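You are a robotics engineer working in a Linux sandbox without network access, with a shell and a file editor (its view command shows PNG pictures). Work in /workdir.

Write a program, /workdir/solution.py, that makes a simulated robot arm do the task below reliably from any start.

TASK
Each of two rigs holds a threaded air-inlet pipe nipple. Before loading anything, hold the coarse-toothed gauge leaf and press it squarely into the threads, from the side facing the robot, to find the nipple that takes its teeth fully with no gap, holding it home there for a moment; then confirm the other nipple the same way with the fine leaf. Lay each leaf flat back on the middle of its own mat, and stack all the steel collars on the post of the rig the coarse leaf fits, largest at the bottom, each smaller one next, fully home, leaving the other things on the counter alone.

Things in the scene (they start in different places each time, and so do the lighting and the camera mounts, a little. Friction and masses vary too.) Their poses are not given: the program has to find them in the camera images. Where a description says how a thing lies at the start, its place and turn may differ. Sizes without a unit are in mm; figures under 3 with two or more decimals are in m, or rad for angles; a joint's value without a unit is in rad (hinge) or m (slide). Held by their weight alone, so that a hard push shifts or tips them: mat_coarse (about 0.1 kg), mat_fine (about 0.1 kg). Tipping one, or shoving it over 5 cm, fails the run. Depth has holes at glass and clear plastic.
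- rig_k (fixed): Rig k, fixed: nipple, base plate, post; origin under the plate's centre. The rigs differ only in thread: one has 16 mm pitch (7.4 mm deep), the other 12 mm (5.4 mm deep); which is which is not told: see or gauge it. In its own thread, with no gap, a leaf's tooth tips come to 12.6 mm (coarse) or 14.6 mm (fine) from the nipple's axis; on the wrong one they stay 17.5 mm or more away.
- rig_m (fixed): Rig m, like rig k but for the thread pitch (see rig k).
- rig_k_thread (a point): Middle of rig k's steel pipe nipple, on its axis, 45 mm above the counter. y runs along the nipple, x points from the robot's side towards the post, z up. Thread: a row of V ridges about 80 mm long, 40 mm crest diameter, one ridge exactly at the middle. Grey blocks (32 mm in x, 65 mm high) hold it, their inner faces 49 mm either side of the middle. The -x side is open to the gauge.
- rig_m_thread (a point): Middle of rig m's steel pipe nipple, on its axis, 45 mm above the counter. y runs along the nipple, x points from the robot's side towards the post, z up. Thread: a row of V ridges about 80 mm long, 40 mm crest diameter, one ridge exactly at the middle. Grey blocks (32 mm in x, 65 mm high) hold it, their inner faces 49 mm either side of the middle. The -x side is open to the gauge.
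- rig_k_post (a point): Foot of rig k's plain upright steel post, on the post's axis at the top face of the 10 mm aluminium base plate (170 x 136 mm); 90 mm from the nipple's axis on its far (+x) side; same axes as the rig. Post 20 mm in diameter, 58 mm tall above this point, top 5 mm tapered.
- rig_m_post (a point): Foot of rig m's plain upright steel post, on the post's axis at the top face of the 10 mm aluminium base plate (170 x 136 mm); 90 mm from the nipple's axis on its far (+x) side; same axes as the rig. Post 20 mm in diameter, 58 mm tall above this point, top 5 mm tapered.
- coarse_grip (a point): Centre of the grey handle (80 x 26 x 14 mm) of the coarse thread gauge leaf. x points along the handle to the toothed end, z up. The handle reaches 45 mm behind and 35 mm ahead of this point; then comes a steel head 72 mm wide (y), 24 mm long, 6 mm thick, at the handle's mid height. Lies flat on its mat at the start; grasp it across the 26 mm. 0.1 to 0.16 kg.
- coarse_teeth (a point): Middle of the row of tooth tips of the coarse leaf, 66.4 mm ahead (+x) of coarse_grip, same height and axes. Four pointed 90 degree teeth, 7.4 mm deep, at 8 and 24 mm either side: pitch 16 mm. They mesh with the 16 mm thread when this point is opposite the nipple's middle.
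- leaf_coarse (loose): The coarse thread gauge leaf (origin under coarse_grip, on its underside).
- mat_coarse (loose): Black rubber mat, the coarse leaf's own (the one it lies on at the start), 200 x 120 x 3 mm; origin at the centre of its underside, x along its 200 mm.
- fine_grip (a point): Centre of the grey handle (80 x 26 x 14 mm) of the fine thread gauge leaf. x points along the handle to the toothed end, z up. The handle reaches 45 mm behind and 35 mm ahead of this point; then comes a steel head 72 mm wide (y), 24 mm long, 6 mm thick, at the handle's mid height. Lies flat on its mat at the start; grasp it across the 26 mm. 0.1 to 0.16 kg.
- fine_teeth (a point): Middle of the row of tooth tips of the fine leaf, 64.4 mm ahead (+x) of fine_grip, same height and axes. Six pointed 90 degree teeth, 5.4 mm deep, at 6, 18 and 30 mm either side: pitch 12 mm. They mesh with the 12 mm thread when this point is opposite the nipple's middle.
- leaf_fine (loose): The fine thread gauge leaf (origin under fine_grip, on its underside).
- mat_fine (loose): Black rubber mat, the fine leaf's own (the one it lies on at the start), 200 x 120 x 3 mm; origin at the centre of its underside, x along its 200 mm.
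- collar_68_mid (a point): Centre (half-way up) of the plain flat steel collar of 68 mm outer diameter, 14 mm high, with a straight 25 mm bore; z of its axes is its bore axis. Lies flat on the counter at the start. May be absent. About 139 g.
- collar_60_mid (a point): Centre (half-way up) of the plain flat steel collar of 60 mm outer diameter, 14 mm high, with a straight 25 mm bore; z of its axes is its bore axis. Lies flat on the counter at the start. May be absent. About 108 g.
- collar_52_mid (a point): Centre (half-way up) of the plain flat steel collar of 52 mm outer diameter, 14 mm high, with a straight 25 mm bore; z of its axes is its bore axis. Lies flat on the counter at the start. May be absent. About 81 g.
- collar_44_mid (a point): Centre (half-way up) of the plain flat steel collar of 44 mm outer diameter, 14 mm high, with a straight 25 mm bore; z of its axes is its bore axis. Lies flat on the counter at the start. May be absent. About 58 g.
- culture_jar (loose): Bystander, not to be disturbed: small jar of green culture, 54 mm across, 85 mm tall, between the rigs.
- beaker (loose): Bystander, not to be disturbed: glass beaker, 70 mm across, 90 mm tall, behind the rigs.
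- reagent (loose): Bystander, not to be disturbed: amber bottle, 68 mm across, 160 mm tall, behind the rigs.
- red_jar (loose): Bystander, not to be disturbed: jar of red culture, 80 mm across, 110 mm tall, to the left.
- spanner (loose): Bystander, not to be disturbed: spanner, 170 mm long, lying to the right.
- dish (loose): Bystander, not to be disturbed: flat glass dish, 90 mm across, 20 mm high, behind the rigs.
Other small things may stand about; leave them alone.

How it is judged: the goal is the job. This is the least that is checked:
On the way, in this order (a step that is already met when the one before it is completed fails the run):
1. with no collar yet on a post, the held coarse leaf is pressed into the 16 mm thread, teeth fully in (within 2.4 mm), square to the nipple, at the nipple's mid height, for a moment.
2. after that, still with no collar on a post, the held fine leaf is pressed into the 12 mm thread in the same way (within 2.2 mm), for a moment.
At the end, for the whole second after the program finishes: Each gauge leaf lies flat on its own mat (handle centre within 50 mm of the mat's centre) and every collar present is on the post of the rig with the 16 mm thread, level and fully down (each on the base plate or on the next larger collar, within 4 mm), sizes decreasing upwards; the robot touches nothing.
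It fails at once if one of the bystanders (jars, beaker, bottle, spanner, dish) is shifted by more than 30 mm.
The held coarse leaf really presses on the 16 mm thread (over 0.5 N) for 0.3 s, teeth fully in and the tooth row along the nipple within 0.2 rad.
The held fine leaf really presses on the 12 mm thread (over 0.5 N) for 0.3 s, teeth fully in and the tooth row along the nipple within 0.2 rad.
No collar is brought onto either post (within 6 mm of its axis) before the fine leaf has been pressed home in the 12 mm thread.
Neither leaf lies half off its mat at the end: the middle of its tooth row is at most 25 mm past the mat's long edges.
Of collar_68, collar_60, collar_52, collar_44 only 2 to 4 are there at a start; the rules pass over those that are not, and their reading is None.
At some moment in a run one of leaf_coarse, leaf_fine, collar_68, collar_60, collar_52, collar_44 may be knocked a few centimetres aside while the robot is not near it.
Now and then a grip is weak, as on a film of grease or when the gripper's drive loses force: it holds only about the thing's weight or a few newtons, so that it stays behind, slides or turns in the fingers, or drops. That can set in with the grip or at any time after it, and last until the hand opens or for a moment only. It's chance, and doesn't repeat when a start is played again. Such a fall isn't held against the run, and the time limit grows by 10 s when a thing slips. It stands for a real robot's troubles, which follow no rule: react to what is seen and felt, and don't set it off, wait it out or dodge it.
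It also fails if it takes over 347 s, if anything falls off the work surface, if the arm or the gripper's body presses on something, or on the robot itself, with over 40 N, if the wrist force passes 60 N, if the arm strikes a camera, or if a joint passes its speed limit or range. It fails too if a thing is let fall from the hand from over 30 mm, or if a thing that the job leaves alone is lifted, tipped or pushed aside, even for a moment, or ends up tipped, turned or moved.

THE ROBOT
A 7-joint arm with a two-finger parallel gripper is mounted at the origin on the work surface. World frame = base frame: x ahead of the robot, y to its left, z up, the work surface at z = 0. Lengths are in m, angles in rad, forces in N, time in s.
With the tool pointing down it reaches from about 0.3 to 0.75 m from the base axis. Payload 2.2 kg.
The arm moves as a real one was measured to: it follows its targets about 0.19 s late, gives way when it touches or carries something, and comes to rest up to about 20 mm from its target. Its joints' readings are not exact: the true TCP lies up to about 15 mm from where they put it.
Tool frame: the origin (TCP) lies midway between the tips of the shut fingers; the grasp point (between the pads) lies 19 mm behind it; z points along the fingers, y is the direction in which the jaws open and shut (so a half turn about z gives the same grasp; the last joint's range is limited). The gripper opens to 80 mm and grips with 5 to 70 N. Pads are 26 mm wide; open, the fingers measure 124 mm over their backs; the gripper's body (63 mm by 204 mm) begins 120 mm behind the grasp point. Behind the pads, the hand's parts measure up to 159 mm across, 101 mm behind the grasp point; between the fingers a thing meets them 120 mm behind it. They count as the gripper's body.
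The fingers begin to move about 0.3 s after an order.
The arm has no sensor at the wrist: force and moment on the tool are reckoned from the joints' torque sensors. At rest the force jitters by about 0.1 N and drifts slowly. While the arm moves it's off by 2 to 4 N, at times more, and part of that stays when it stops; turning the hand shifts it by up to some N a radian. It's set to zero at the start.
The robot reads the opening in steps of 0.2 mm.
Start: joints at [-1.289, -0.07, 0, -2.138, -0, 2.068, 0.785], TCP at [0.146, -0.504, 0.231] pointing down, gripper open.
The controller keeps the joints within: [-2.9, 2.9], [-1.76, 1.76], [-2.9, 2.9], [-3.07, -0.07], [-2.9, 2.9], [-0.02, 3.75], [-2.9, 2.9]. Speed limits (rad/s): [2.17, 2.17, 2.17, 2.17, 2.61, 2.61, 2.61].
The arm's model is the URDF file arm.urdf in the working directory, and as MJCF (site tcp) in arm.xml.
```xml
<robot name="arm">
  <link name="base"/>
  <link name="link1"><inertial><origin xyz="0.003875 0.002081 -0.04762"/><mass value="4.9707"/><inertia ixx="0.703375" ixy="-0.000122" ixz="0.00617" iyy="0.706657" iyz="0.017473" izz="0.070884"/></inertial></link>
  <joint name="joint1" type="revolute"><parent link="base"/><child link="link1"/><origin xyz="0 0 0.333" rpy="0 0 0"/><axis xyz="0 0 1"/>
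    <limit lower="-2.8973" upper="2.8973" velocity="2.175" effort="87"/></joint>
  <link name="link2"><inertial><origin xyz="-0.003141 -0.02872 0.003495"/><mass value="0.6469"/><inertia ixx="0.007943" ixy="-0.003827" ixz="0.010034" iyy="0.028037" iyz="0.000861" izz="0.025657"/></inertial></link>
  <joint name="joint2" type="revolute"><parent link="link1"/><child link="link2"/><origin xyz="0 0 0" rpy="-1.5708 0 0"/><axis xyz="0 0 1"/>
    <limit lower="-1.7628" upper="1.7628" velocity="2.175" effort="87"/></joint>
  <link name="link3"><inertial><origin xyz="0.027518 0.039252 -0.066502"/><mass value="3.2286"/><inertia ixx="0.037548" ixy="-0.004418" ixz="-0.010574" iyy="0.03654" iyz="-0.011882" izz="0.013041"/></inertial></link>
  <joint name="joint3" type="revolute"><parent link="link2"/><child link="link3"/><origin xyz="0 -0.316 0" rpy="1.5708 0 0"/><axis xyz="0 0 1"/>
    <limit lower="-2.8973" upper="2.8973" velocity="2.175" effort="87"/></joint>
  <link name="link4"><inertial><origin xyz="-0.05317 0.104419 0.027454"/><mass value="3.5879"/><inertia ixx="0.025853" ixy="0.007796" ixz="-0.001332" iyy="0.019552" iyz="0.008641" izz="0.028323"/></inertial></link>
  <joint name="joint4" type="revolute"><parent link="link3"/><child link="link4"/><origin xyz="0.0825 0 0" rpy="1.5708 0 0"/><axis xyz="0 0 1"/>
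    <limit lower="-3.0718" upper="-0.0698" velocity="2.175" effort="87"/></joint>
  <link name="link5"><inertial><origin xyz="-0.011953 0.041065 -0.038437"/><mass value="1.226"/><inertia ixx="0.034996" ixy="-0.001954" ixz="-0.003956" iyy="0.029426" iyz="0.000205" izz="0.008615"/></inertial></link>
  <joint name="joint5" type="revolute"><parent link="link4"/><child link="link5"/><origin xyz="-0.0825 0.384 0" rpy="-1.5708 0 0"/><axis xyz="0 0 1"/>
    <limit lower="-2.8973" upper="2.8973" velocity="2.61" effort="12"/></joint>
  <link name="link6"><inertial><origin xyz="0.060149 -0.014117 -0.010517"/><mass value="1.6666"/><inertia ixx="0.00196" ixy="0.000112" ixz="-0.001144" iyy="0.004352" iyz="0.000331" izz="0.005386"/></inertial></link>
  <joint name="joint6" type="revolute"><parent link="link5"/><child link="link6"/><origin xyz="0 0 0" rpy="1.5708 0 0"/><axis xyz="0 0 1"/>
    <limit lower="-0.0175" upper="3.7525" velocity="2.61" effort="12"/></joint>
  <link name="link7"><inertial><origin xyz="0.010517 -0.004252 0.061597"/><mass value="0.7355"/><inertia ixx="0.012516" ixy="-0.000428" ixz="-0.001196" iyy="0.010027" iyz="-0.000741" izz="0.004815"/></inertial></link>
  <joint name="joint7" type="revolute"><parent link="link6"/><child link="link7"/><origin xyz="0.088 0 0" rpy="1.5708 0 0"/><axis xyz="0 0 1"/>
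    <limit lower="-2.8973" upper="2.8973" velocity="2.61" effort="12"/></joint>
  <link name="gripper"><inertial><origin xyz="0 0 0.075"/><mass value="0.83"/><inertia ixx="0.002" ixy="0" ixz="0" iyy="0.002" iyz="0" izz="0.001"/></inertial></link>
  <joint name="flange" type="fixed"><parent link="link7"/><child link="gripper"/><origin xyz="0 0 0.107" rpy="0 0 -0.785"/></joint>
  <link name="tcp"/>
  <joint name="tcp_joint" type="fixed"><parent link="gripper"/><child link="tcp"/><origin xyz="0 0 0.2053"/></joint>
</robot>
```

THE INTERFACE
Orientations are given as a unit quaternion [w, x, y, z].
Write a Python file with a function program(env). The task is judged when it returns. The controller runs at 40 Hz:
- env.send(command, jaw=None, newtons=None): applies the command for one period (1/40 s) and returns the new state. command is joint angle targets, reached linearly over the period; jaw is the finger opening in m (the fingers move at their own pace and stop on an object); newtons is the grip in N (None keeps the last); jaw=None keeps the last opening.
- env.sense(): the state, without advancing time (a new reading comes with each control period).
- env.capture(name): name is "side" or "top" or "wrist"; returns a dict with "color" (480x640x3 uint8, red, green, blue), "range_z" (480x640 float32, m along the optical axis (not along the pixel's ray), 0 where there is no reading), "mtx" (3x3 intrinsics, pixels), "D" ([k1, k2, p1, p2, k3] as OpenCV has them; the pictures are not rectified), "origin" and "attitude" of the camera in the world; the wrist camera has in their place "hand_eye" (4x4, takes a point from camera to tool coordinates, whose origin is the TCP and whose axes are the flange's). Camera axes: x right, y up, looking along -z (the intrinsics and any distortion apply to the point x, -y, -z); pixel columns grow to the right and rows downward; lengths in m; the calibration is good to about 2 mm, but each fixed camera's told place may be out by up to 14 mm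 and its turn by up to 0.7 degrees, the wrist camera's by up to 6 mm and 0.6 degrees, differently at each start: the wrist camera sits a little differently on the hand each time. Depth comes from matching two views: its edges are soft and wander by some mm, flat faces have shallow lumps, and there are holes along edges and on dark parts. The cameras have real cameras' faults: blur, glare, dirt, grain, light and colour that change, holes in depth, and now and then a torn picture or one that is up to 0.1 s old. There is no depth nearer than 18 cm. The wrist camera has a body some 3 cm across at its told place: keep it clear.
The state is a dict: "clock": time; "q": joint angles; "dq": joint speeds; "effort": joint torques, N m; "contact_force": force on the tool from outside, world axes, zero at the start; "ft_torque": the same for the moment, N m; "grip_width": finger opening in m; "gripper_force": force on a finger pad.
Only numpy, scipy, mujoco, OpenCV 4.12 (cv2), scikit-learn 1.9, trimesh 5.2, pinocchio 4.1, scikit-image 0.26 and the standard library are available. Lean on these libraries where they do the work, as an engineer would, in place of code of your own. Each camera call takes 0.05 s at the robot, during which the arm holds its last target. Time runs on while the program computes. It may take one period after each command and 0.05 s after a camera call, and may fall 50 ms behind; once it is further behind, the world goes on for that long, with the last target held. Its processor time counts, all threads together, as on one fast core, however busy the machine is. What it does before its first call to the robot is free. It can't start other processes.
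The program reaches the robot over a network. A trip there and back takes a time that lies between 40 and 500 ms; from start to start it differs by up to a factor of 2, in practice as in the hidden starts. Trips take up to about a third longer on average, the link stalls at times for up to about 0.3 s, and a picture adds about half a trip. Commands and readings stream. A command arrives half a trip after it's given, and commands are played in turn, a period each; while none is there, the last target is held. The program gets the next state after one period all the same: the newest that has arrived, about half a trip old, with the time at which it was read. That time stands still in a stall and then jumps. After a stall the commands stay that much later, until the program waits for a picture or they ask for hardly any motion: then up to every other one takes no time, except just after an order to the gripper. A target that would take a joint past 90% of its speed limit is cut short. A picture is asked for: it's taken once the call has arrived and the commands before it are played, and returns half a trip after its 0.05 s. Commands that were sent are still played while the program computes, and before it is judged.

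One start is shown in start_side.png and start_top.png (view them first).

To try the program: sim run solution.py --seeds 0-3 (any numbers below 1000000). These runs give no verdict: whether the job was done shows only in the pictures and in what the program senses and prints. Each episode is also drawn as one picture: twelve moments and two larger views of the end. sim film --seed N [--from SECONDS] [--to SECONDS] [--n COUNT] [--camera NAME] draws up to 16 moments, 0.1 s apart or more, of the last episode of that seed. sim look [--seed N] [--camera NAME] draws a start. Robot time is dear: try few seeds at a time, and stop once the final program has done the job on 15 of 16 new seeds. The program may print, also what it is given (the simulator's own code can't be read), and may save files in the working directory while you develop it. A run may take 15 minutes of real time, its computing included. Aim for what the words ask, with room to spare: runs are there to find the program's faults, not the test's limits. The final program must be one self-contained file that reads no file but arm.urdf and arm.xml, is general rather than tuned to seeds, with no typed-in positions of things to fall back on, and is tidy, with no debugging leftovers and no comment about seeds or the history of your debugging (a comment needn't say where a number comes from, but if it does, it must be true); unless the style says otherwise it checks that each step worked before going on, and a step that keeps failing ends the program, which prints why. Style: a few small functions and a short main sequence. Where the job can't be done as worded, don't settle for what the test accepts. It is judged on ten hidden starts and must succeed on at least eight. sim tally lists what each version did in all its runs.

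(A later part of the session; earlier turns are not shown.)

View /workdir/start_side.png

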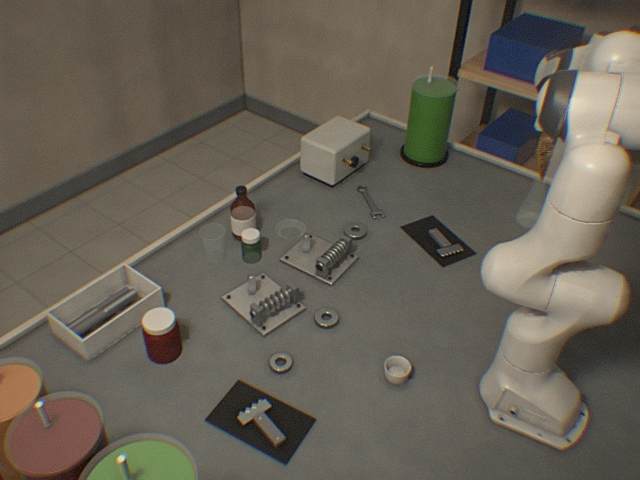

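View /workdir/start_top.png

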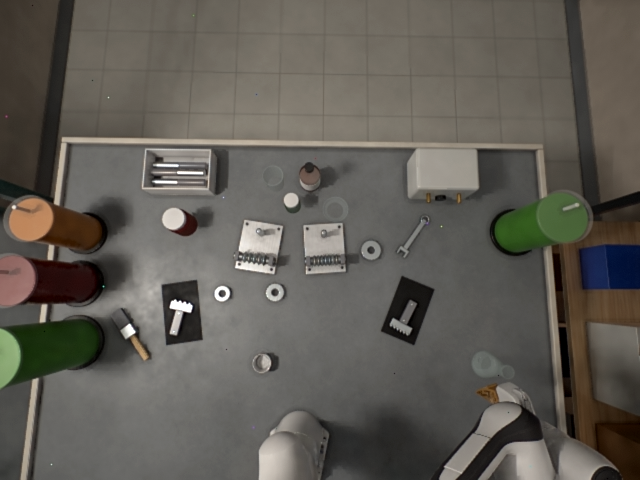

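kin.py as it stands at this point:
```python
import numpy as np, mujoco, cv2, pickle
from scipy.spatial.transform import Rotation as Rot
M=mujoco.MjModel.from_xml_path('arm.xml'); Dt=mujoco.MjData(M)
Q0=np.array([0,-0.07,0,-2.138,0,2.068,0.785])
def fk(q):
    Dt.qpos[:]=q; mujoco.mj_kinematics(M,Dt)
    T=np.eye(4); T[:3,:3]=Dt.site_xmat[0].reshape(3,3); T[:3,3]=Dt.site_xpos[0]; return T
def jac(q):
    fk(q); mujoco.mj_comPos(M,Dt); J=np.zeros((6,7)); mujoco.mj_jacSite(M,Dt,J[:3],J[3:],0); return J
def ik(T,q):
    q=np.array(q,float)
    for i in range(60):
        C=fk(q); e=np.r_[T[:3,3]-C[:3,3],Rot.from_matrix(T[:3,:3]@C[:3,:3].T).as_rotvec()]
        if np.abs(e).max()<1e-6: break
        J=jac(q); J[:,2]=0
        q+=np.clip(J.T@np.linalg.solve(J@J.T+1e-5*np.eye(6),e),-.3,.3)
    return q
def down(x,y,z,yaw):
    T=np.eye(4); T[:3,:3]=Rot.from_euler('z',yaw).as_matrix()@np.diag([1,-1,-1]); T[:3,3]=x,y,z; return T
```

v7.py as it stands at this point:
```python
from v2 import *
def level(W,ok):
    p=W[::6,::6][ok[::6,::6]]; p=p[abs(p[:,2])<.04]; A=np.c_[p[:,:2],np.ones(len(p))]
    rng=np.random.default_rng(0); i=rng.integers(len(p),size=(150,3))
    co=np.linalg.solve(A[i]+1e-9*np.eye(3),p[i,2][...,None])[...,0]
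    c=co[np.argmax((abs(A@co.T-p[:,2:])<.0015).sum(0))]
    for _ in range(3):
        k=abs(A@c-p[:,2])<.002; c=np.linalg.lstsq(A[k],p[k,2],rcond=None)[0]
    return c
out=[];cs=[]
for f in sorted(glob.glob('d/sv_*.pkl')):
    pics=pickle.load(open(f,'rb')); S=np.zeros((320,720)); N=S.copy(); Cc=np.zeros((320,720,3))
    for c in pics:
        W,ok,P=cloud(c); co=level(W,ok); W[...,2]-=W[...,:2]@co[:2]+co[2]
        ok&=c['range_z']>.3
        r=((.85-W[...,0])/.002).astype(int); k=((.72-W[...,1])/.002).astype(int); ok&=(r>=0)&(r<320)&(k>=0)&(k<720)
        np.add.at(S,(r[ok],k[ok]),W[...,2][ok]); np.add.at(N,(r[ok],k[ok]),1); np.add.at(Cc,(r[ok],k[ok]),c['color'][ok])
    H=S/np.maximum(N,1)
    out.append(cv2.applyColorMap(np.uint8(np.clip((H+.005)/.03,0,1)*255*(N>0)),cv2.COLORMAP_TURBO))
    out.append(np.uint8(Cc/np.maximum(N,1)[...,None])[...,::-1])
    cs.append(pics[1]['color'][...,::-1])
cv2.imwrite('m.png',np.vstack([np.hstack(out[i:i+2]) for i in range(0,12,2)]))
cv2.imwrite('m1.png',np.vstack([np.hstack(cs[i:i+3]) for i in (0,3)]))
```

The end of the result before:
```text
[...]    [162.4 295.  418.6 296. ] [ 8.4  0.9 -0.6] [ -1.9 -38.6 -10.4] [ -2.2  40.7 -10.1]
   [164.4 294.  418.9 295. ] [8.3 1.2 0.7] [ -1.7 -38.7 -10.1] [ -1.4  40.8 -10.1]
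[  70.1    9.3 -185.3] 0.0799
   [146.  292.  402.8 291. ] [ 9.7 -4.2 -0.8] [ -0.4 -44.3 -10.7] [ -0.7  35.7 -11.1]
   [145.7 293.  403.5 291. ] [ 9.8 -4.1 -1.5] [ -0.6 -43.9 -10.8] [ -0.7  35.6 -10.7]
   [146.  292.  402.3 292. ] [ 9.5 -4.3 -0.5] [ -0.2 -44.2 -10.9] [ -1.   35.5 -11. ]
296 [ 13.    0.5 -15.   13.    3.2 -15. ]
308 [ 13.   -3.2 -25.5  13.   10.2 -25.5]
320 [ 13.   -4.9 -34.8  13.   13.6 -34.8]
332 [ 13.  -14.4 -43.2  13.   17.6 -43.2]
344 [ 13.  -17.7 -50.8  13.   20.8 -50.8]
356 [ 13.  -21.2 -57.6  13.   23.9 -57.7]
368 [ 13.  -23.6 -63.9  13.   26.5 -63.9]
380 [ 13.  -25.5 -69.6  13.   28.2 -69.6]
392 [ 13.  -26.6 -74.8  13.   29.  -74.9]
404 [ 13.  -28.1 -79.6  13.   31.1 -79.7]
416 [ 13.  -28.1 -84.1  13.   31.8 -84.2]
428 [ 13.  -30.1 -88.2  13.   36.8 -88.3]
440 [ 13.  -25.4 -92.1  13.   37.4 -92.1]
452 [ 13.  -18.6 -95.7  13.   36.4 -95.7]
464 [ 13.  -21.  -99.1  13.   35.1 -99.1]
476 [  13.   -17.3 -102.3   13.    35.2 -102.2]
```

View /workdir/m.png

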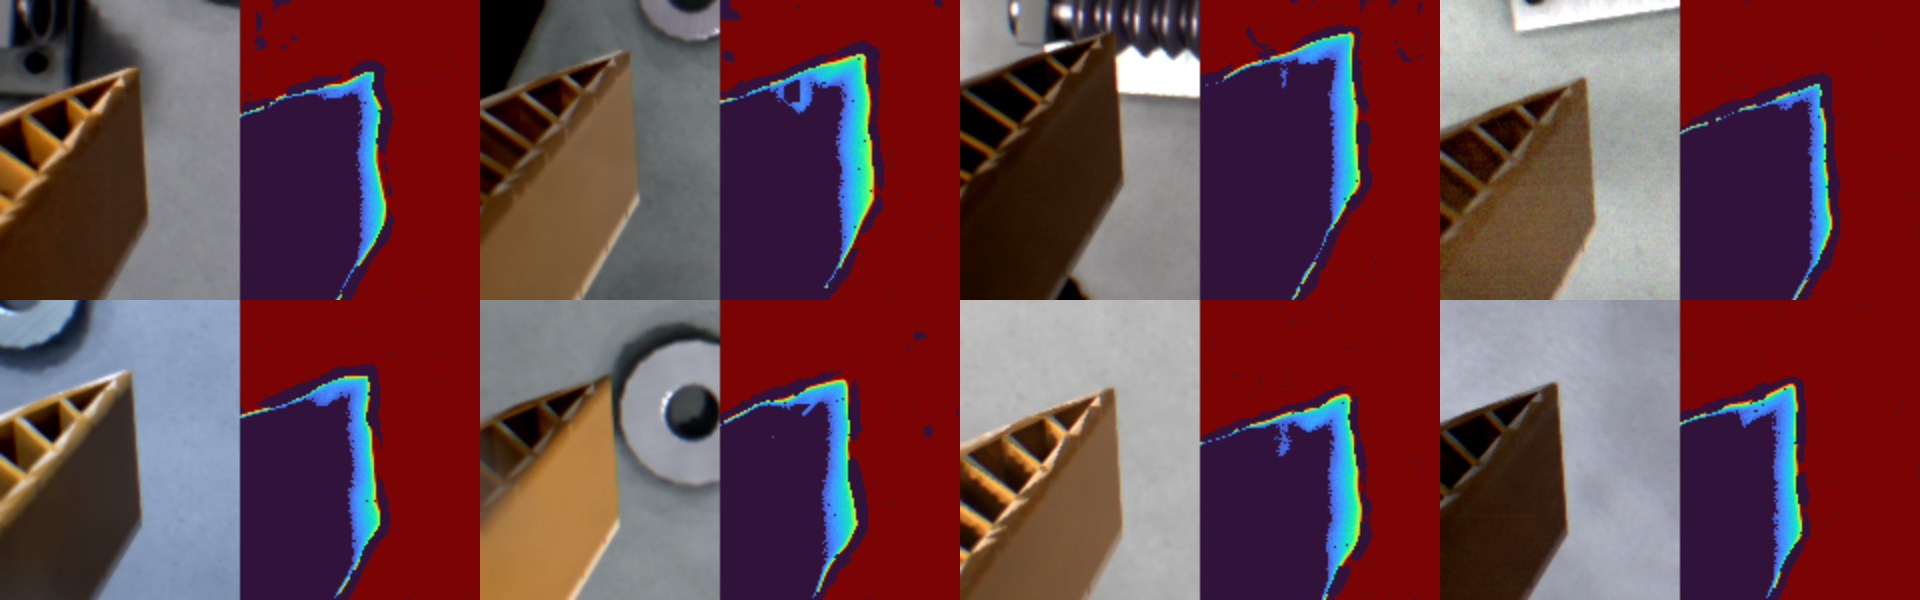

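```bash
cd /workdir; cat > p1.py <<'E'
"""Gauge two threaded nipples with the matching leaves, then stack the collars on the coarse rig.

Everything is measured in the wrist camera's depth pictures, each levelled against the counter.
The hand leans back so that this camera looks straight down and sees the held part and its
target together, which cancels most of the arm's and the camera mount's errors.
A pose is an array (x, y, z, yaw); the z of a thing is that of its underside.
"""
from collections import deque, namedtuple
from functools import partial

import cv2
import mujoco
import numpy as np
from scipy import ndimage
from scipy.optimize import least_squares
from scipy.spatial import cKDTree
from scipy.spatial.transform import Rotation

MM = 1e-3
DT = 1 / 40

# The parts.
Thread = namedtuple("Thread", "name pitch depth teeth")  # teeth: tips ahead of the handle's centre
COARSE = Thread("coarse", 16 * MM, 7.4 * MM, 66.4 * MM)
FINE = Thread("fine", 12 * MM, 5.4 * MM, 64.4 * MM)
COLLARS = (68 * MM, 60 * MM, 52 * MM, 44 * MM)
THICK = 14 * MM  # of a collar, and of a leaf's handle
HANDLE, HEAD_TOP, BORE, MAT_TOP = 26 * MM, 10 * MM, 25 * MM, 3 * MM
AXIS_Z, CREST, PLATE_TOP, POST_X, POST_TOP = 45 * MM, 20 * MM, 10 * MM, 90 * MM, 68 * MM

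# The hand.
LEAN = 0.24  # the wrist camera's tilt on the hand
UPRIGHT_TO_TOOL = np.diag([1.0, -1, -1]) @ Rotation.from_euler("y", LEAN).as_matrix()
OPEN = 80 * MM
CELL = 2 * MM  # of the height maps


class StepFailed(Exception):
    """A check did not pass; the message says which."""


def require(condition, why):
    if not condition:
        raise StepFailed(why)


# ---------------------------------------------------------------- geometry

def wrap(angle, low=-np.pi):
    return (angle - low) % (2 * np.pi) + low


def turn(yaw):
    return Rotation.from_euler("z", yaw).as_matrix()


def shifted(pose, x=0.0, y=0.0, z=0.0, yaw=0.0):
    """The pose moved along its own axes."""
    return np.r_[pose[:3] + turn(pose[3]) @ (x, y, z), pose[3] + yaw]


def at_height(pose, z):
    return np.r_[pose[:2], z, pose[3]]


def local(pose, points):
    """World points in the axes of a pose."""
    return (points - pose[:3]) @ turn(pose[3])


def relative(pose, other):
    return np.r_[local(pose, other[:3]), wrap(other[3] - pose[3])]


def apart(pose, other):
    return np.linalg.norm(pose[:2] - other[:2])


# Signed distances to the parts' outlines, for points in the part's own axes.

def box(p, x0, x1, half_width):
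    return np.maximum(np.maximum(x0 - p[..., 0], p[..., 0] - x1), abs(p[..., 1]) - half_width)


def disc(p, diameter, x=0.0):
    return np.hypot(p[..., 0] - x, p[..., 1]) - diameter / 2


def ring(diameter, p):
    return np.maximum(disc(p, diameter), -disc(p, BORE))


def off_ridge(thread, y):
    return abs((y + thread.pitch / 2) % thread.pitch - thread.pitch / 2)


def handle(p):
    return box(p, -45 * MM, 36 * MM, HANDLE / 2)


def leaf(thread, p):
    tips = thread.teeth - np.minimum(off_ridge(thread, p[..., 1] - thread.pitch / 2), thread.depth)
    tips = np.where(abs(p[..., 1]) < 36 * MM // thread.pitch * thread.pitch + MM, tips, thread.teeth - thread.depth)
    head = np.maximum(box(p, 35 * MM, 1, 36 * MM), (p[..., 0] - tips) * 0.7)
    return np.minimum(handle(p), head)


def plate(p):
    return box(p, -35 * MM, 135 * MM, 68 * MM)


def post(p):
    return disc(p, 20 * MM, POST_X)


def nipple(thread, p):
    """The thread and the two blocks that hold it; a rig's pose lies under the thread's middle."""
    radius = CREST - np.minimum(off_ridge(thread, p[..., 1]), thread.depth)
    pipe = np.maximum((np.hypot(p[..., 0], p[..., 2] - AXIS_Z) - radius) * 0.7, abs(p[..., 1]) - 40 * MM)
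    blocks = np.maximum(box(p, -16 * MM, 16 * MM, 63 * MM), 49 * MM - abs(p[..., 1]))
    return np.minimum(pipe, blocks)


# Outlines: (height at which the picture is cut, heights that shape that silhouette, distance).

def collar_outline(diameter):
    return [(THICK / 2, (THICK / 2, THICK), partial(ring, diameter))]


def leaf_outline(thread):
    return [(5 * MM, (6 * MM, HEAD_TOP), partial(leaf, thread))]


def rig_outline(thread):
    return [(PLATE_TOP / 2, (PLATE_TOP / 2, PLATE_TOP), plate),
            (32 * MM, np.linspace(33 * MM, 65 * MM, 9), partial(nipple, thread)),
            (40 * MM, np.linspace(40 * MM, 64 * MM, 4), post)]


# Reliefs for searching height maps: (height inside the outline, distance, reach from the origin).

def collar_relief(diameter):
    return lambda p: THICK * (ring(diameter, p) < 0), partial(disc, diameter=diameter)


def leaf_relief():
    return lambda p: np.maximum(THICK * (handle(p) < 0), HEAD_TOP * (leaf(FINE, p) < 0)), partial(leaf, FINE)


def rig_relief():
    def height(p):
        return np.maximum(PLATE_TOP * (plate(p) < 0), 26 * MM * ((post(p) < 0) | (box(p, -17 * MM, 17 * MM, 66 * MM) < 0)))
    return height, plate


def mat_relief():
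    extent = partial(box, x0=-100 * MM, x1=100 * MM, half_width=60 * MM)
    return lambda p: MAT_TOP * (extent(p) < 0), extent


def finger_points(opening, side):
    """Points on one finger's faces, in tool axes."""
    back = np.linspace(0, 120 * MM, 13)
    thick = np.interp(back, (0, 65 * MM, 100 * MM), (3 * MM, 28 * MM, 40 * MM))
    return np.array([(x, side * (opening / 2 + share * t), -b) for b, t in zip(back, thick)
                     for x in (-13 * MM, 0, 13 * MM) for share in (0, 0.5, 1)])


# ---------------------------------------------------------------- seeing

def fill_holes(image, known):
    """The image with unknown pixels copied from the nearest known one, and the distance to it."""
    gap, nearest = ndimage.distance_transform_edt(~known, return_indices=True)
    return image[tuple(nearest)], gap


class Camera:
    """The wrist camera's rays and place in tool axes."""

    def __init__(self, picture):
        self.matrix, self.distortion = picture["mtx"], picture["D"]
        self.axes, self.place = picture["hand_eye"][:3, :3] * (1, -1, -1), picture["hand_eye"][:3, 3].copy()
        pixels = np.float32(np.mgrid[:480, :640][::-1].reshape(2, -1).T)
        flat = cv2.undistortPoints(pixels[:, None], self.matrix, self.distortion).reshape(480, 640, 2)
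        self.rays = np.float32(np.dstack([flat, np.ones((480, 640))]) @ self.axes.T)

    def pixels(self, points):
        seen = (points - self.place) @ self.axes
        return cv2.projectPoints(seen, np.zeros(3), np.zeros(3), self.matrix, self.distortion)[0][:, 0]

    def fingers(self, opening):
        """Mask of the pixels that the fingers cover or blur."""
        mask = np.zeros((480, 640), np.uint8)
        for side in (-1, 1):
            cv2.fillConvexPoly(mask, cv2.convexHull(np.int32(self.pixels(finger_points(opening, side)))), 1)
        return cv2.dilate(mask, np.ones((19, 19))) > 0

    def place_from_fingertips(self, picture, opening):
        """Where the camera must be to see the orange fingers' front corners where it does."""
        colour = cv2.GaussianBlur(picture["color"], (0, 0), 0.8) + np.float32(4)
        orange = colour[..., 0] > 1.5 * colour[..., 2]
        near = ndimage.binary_opening(picture["range_z"] < 0.25, iterations=2)
        labels, _ = ndimage.label(ndimage.binary_closing(orange & ndimage.binary_dilation(near, iterations=4)))
        corners = np.array([(12.5 * MM, side * (opening / 2 + MM), 0) for side in (-1, 1)])
        rays = []
        for half in (slice(0, 290), slice(290, 640)):
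            rows, columns = np.nonzero(labels == np.bincount(labels[:, half].ravel(), minlength=2)[1:].argmax() + 1)
            if not rows.size:
                return np.full(3, np.nan)
            rays.append(self.rays[rows.min(), columns[rows <= rows.min() + 2]].mean(axis=0))
        depths = np.linalg.lstsq(np.c_[-rays[0], rays[1]], corners[1] - corners[0], rcond=None)[0]
        return (corners - depths[:, None] * rays).mean(axis=0)


def counter_plane(points):
    """Slopes and offset of the counter: the tilt of the largest flat face, at the lowest wide level."""
    points = points[abs(points[:, 2]) < 35 * MM]
    require(len(points) > 300, "the counter is not in view")
    basis, z = np.c_[points[:, :2], np.ones(len(points))], points[:, 2]
    triples = np.random.default_rng(0).integers(len(z), size=(200, 3))
    planes = (np.linalg.pinv(basis[triples]) @ z[triples, None])[..., 0]
    plane = planes[(abs(basis @ planes.T - z[:, None]) < 0.8 * MM).sum(axis=0).argmax()]
    plane[2] += np.percentile(z - basis @ plane, 6) + 0.5 * MM
    for _ in range(4):
        flat = abs(z - basis @ plane) < 1.3 * MM
        require(flat.sum() > 100, "the counter does not look flat")
        plane = np.linalg.lstsq(basis[flat], z[flat], rcond=None)[0]
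    return plane


class View:
    """One depth picture in world axes, corrected about the TCP so that the counter is z = 0."""

    def __init__(self, camera, picture, tcp, axes, opening):
        depth, gap = fill_holes(picture["range_z"], picture["range_z"] > 0)
        fingers = camera.fingers(opening)
        self.known = (gap < 5) & ~fingers
        self.blank = (gap >= 5) & ~fingers
        in_tool = camera.place + camera.rays * cv2.medianBlur(depth, 5)[..., None]
        plane = counter_plane(in_tool[::7, ::7][self.known[::7, ::7]] @ axes.T + tcp)
        self.tilt = Rotation.from_rotvec([-plane[1], plane[0], 0]).as_matrix()
        self.rise = plane @ (tcp[0], tcp[1], 1)
        tcp, axes = tcp - (0, 0, self.rise), self.tilt @ axes
        self.hand = hand_pose(tcp, axes)
        self.origin = tcp + axes @ camera.place
        self.points = np.float32(in_tool @ axes.T + tcp)

    def edge(self, cut, levels):
        """Where the rays through the outline of all that is higher than `cut` pass the levels."""
        high = self.points[..., 2] > cut
        border = (ndimage.binary_dilation(high) != ndimage.binary_erosion(high)) & self.known
        border &= ndimage.binary_erosion(self.known, iterations=2)
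        rays = self.points[border] - self.origin
        return self.origin + rays * ((levels[:, None] - self.origin[2]) / rays[:, 2])[..., None]

    def surface(self, pose, inside):
        """The points, in the pose's axes, that satisfy `inside`."""
        points = local(pose, self.points[::2, ::2][self.known[::2, ::2]])
        return points[inside(points)]

    def fit(self, outline, guess):
        """The pose near `guess` that matches an outline, and the length of edge that agrees with it."""
        edges = [(self.edge(guess[2] + cut, guess[2] + np.array(levels)), distance) for cut, levels, distance in outline]

        def misses(planar, edges):
            pose = np.r_[planar[:2], guess[2], planar[2]]
            return [distance(local(pose, points)).min(axis=0) for points, distance in edges]

        planar = guess[[0, 1, 3]]
        for reach in (9 * MM, 4 * MM):
            close = [(points[:, abs(miss) < reach][:, ::3], distance)
                     for (points, distance), miss in zip(edges, misses(planar, edges))]
            if sum(points.shape[1] for points, _ in close) < 20:
                return guess, 0.0
            planar = least_squares(lambda p: np.concatenate(misses(p, close)), planar, loss="cauchy",
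                                   f_scale=reach / 4, x_scale=(1, 1, 20), max_nfev=15).x
        agreeing = np.exp(-0.5 * (np.concatenate(misses(planar, edges)) / MM) ** 2).sum()
        pixel = (self.origin[2] - guess[2]) / 606
        return np.r_[planar[:2], guess[2], planar[2]], agreeing * pixel / 2


def hand_pose(tcp, axes):
    upright = axes @ UPRIGHT_TO_TOOL.T
    return np.r_[tcp, np.arctan2(upright[1, 0], upright[0, 0])]


class HeightMap:
    """Heights seen from above on a grid; each cell comes from the view that sees it most squarely."""

    def __init__(self, views):
        clouds = [view.points[view.known] for view in views]
        self.corner = np.min([cloud[:, :2].min(axis=0) for cloud in clouds], axis=0)
        cells = [((cloud[:, :2] - self.corner) / CELL + 0.5).astype(int).T for cloud in clouds]
        shape = np.max([index.max(axis=1) for index in cells], axis=0) + 1
        self.xy = self.corner + CELL * np.moveaxis(np.indices(shape), 0, -1)
        heights, slant = np.zeros(shape, np.float32), np.full(shape, np.inf)
        for view, cloud, index in zip(views, clouds, cells):
            flat = np.ravel_multi_index(index, shape)
            count = np.bincount(flat, minlength=heights.size).reshape(shape)
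            total = np.bincount(flat, cloud[:, 2], heights.size).reshape(shape)
            offset = np.linalg.norm(self.xy - view.origin[:2], axis=-1)
            better = (count > 0) & (offset < slant)
            heights[better], slant[better] = total[better] / count[better], offset[better]
        self.heights, self.gap = fill_holes(heights, np.isfinite(slant))

    def search(self, relief, yaws, heights=None, near=None, radius=0.0):
        """Places that look like a relief, as (correlation, pose) pairs, best first."""
        height, extent = relief
        heights = np.clip(self.heights, 0, 26 * MM) if heights is None else heights
        grid = np.moveaxis(np.mgrid[-85:86, -85:86, :1][..., 0], 0, -1) * CELL
        half = int(np.linalg.norm(grid[extent(grid) < 6 * MM], axis=1).max() / CELL) + 1
        grid = grid[85 - half:86 + half, 85 - half:86 + half]
        wanted = self.gap < 10 if near is None else np.linalg.norm(self.xy - near[:2], axis=-1) < radius
        if not wanted.any():
            return []
        window = ndimage.find_objects(np.uint8(wanted))[0]
        padded = np.pad(np.float32(heights), half, "edge")[tuple(slice(s.start, s.stop + 2 * half) for s in window)]
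        padded = padded + np.float32(np.indices(padded.shape).sum(axis=0) % 2 * MM)  # no patch is quite flat
        scores = []
        for yaw in yaws:
            points = grid @ turn(yaw)
            scores.append(cv2.matchTemplate(padded / MM, np.float32(height(points) / MM), cv2.TM_CCOEFF_NORMED,
                                            mask=np.float32(extent(points) < 6 * MM)))
        best, which = np.max(scores, axis=0) * wanted[window], np.argmax(scores, axis=0)
        peaks = np.argwhere((best == ndimage.maximum_filter(best, 21)) & (best > 0.5))
        found = [(best[i, j], np.r_[self.xy[window][i, j], 0, yaws[which[i, j]]]) for i, j in peaks]
        return sorted(found, key=lambda pair: -pair[0])
E
cat > t1.py <<'E'
from p1 import *
import kin,pickle,glob,time
np.set_printoptions(precision=4,suppress=True,linewidth=170)
def views(pics):
    cam=Camera(pics[0]); pl=[cam.place_from_fingertips(c,c['state']['grip_width']) for c in pics]
    print('cal',(np.median(pl,0)-cam.place)*1000,np.std(pl,0)*1000); cam.place=np.median(pl,0)
    t=time.process_time()
    V=[View(cam,c,(T:=kin.fk(c['state']['q']))[:3,3],T[:3,:3],c['state']['grip_width']) for c in pics]
    print('t/view',(time.process_time()-t)/len(V),[round(v.rise*1000,1) for v in V]); return cam,V
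if __name__=='__main__':
  cv2.setNumThreads(1); out=[]
  for f in sorted(glob.glob('d/sv_*.pkl')):
    pics=pickle.load(open(f,'rb')); cam,V=views(pics)
    t=time.process_time(); H=HeightMap(V); print('map',time.process_time()-t,H.heights.shape)
    def S(name,n,*a,**k):
        t=time.process_time(); r=H.search(*a,**k)
        print(name,round(time.process_time()-t,2),*[f'{s:.2f}{p[[0,1,3]].round(3)}' for s,p in r[:n]]); return r
    S('rig',3,rig_relief(),np.arange(-.6,.61,.1))
    L=S('leaf',4,leaf_relief(),np.arange(0,6.28,.17))
    for d in COLLARS: S(d,5,collar_relief(d),[0])
    for s,p in L[:2]: S('mat',2,mat_relief(),np.arange(0,3.14,.1),np.clip(H.heights,0,.003),p,.08)
    im=cv2.applyColorMap(np.uint8(np.clip((H.heights+.005)/.03,0,1)*255*(H.gap<3)),cv2.COLORMAP_TURBO)[::-1,::-1]
    out.append(cv2.resize(im,(800,400)))
  c=pics[1]; im=c['color'][...,::-1].copy(); im[cam.fingers(.08)]//=2; cv2.imwrite('m1.png',im)
  cv2.imwrite('m.png',np.vstack([np.hstack(out[i:i+2]) for i in (0,2,4)]))
E
OMP_NUM_THREADS=1 OPENBLAS_NUM_THREADS=1 python t1.py
```

View /workdir/m.png

View /workdir/m1.png

```text
cal [-0.2098  0.1579  2.2425] [0.1706 0.0686 0.3304]
t/view 0.08872778859999997 [np.float64(3.2), np.float64(3.3), np.float64(3.2), np.float64(3.2), np.float64(3.3)]
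map 0.34180302900000026 (408, 766)
rig 5.77 0.85[ 0.584 -0.147  0.1  ] 0.81[ 0.502  0.237 -0.   ] 0.73[ 0.294  0.563 -0.   ]
leaf 15.74 0.86[ 0.444 -0.405  0.68 ] 0.84[0.522 0.427 2.72 ] 0.58[ 0.578 -0.153  4.76 ] 0.56[0.286 0.567 1.53 ]
0.068 0.31 0.91[ 0.412 -0.137  0.   ] 0.78[0.394 0.289 0.   ] 0.55[0.528 0.105 0.   ]
0.06 0.31 0.89[0.394 0.289 0.   ] 0.71[0.528 0.105 0.   ] 0.69[ 0.412 -0.137  0.   ] 0.50[ 0.494 -0.167  0.   ]
0.052000000000000005 0.32 0.83[0.528 0.105 0.   ] 0.71[0.394 0.289 0.   ] 0.69[ 0.496 -0.165  0.   ] 0.55[ 0.584 -0.019  0.   ]
0.044 0.3 0.84[ 0.494 -0.165  0.   ] 0.63[0.528 0.103 0.   ]
mat 1.24 0.76[ 0.458 -0.381  0.3  ]
mat 1.3 0.66[0.52  0.439 0.1  ]
cal [-0.7932  0.2342 -5.1744] [0.2954 0.0354 0.6775]
t/view 0.05225660300000001 [np.float64(3.9), np.float64(3.9), np.float64(4.0), np.float64(4.0), np.float64(3.9)]
map 0.2075380200000012 (409, 768)
rig 4.14 0.86[ 0.562 -0.152 -0.   ] 0.80[0.622 0.12  0.1  ] 0.74[0.304 0.546 0.1  ]
leaf 13.8 0.89[ 0.484 -0.334  2.89 ] 0.86[0.456 0.262 2.38 ] 0.56[ 0.554 -0.16   4.76 ] 0.56[0.614 0.112 4.76 ]
0.068 0.31 0.90[ 0.432 -0.004  0.   ] 0.52[0.504 0.112 0.   ]
0.06 0.31 0.71[ 0.434 -0.004  0.   ] 0.68[0.504 0.112 0.   ]
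0.052000000000000005 0.32 0.75[0.504 0.112 0.   ] 0.64[ 0.452 -0.108  0.   ] 0.52[ 0.634 -0.018  0.   ]
0.044 0.3 0.84[ 0.452 -0.108  0.   ] 0.55[0.506 0.114 0.   ]
mat 1.48 0.72[ 0.478 -0.328  0.1  ]
mat 1.48 0.73[0.436 0.28  2.7  ]
cal [-4.3753 -1.5416 -2.7141] [0.1798 0.1044 0.6354]
t/view 0.06860117360000118 [np.float64(6.2), np.float64(6.2), np.float64(6.2), np.float64(6.2), np.float64(6.2)]
map 0.3115866260000004 (396, 762)
rig 5.35 0.86[ 0.547 -0.165 -0.2  ] 0.85[ 0.485  0.105 -0.1  ] 0.74[ 0.307  0.551 -0.2  ]
leaf 15.13 0.88[ 0.359 -0.451  0.   ] 0.88[0.413 0.277 3.74 ] 0.59[ 0.617 -0.395  2.89 ] 0.57[ 0.539 -0.171  4.59 ]
0.068 0.37 0.91[ 0.511 -0.313  0.   ]
0.06 0.31 0.70[ 0.511 -0.311  0.   ]
0.052000000000000005 0.32 0.63[0.527 0.301 0.   ]
0.044 0.3 0.85[0.527 0.301 0.   ]
mat 1.3 0.76[ 0.357 -0.457  3.1  ]
mat 1.45 0.74[0.381 0.245 0.5  ]
cal [ 0.7718 -1.5958  3.9768] [0.0755 0.0525 0.5224]
t/view 0.0744810393999984 [np.float64(4.7), np.float64(4.7), np.float64(4.7), np.float64(4.7), np.float64(4.7)]
map 0.28359659699999895 (406, 766)
rig 4.37 0.86[0.536 0.115 0.1  ] 0.81[ 0.57  -0.279  0.1  ] 0.73[ 0.316  0.559 -0.   ]
leaf 14.74 0.90[0.542 0.309 0.   ] 0.89[ 0.364 -0.419  5.44 ] 0.58[0.32  0.467 4.76 ] 0.56[0.31  0.563 1.53 ]
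0.068 0.35 0.78[ 0.466 -0.267  0.   ]
0.06 0.35 0.90[ 0.466 -0.265  0.   ] 0.50[0.45  0.021 0.   ]
0.052000000000000005 0.32 0.70[0.45  0.023 0.   ] 0.68[ 0.466 -0.265  0.   ] 0.53[ 0.614 -0.015  0.   ]
0.044 0.36 0.88[0.452 0.023 0.   ]
mat 1.23 0.67[0.57  0.313 0.1  ]
mat 1.19 0.73[ 0.352 -0.433  2.8  ]
cal [0.9325 1.7037 1.2441] [0.1628 0.0858 0.3517]
t/view 0.048951658999999384 [np.float64(5.7), np.float64(5.8), np.float64(5.7), np.float64(5.7), np.float64(5.7)]
map 0.18366807499999993 (410, 769)
rig 4.0 0.83[ 0.593 -0.135 -0.1  ] 0.79[ 0.593  0.225 -0.1  ] 0.73[ 0.295  0.525 -0.4  ]
leaf 13.99 0.83[0.463 0.473 0.68 ] 0.81[ 0.431 -0.395  5.61 ] 0.57[0.257 0.443 4.25 ] 0.57[0.303 0.527 1.19 ]
0.068 0.37 0.75[0.511 0.201 0.   ]
0.06 0.33 0.91[0.513 0.201 0.   ] 0.53[ 0.541 -0.303  0.   ]
0.052000000000000005 0.34 0.73[ 0.541 -0.305  0.   ] 0.69[0.511 0.201 0.   ] 0.52[0.573 0.003 0.   ]
0.044 0.5 0.86[ 0.539 -0.305  0.   ]
mat 2.15 0.68[0.469 0.489 0.4  ]
mat 2.12 0.71[ 0.443 -0.393  2.8  ]
cal [1.8238 1.9268 1.0639] [0.1808 0.1074 0.3279]
t/view 0.10077766480000036 [np.float64(4.7), np.float64(4.8), np.float64(4.7), np.float64(4.7), np.float64(4.8)]
map 0.3605436040000001 (412, 768)
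rig 4.17 0.84[ 0.576 -0.085  0.2  ] 0.80[ 0.568  0.187 -0.   ] 0.74[ 0.332  0.527 -0.3  ]
leaf 16.52 0.87[0.42  0.335 3.4  ] 0.85[ 0.492 -0.419  2.72 ] 0.56[ 0.57  -0.079  1.7  ] 0.56[0.34  0.531 1.36 ]
0.068 0.4 0.89[0.448 0.109 0.   ] 0.76[ 0.416 -0.183  0.   ] 0.54[0.532 0.059 0.   ]
0.06 0.41 0.90[ 0.416 -0.183  0.   ] 0.63[0.448 0.107 0.   ] 0.53[0.53  0.057 0.   ]
0.052000000000000005 0.4 0.71[ 0.416 -0.185  0.   ]
0.044 0.37
mat 1.75 0.73[0.386 0.327 0.   ]
mat 2.09 0.78[ 0.492 -0.393  3.   ]
```

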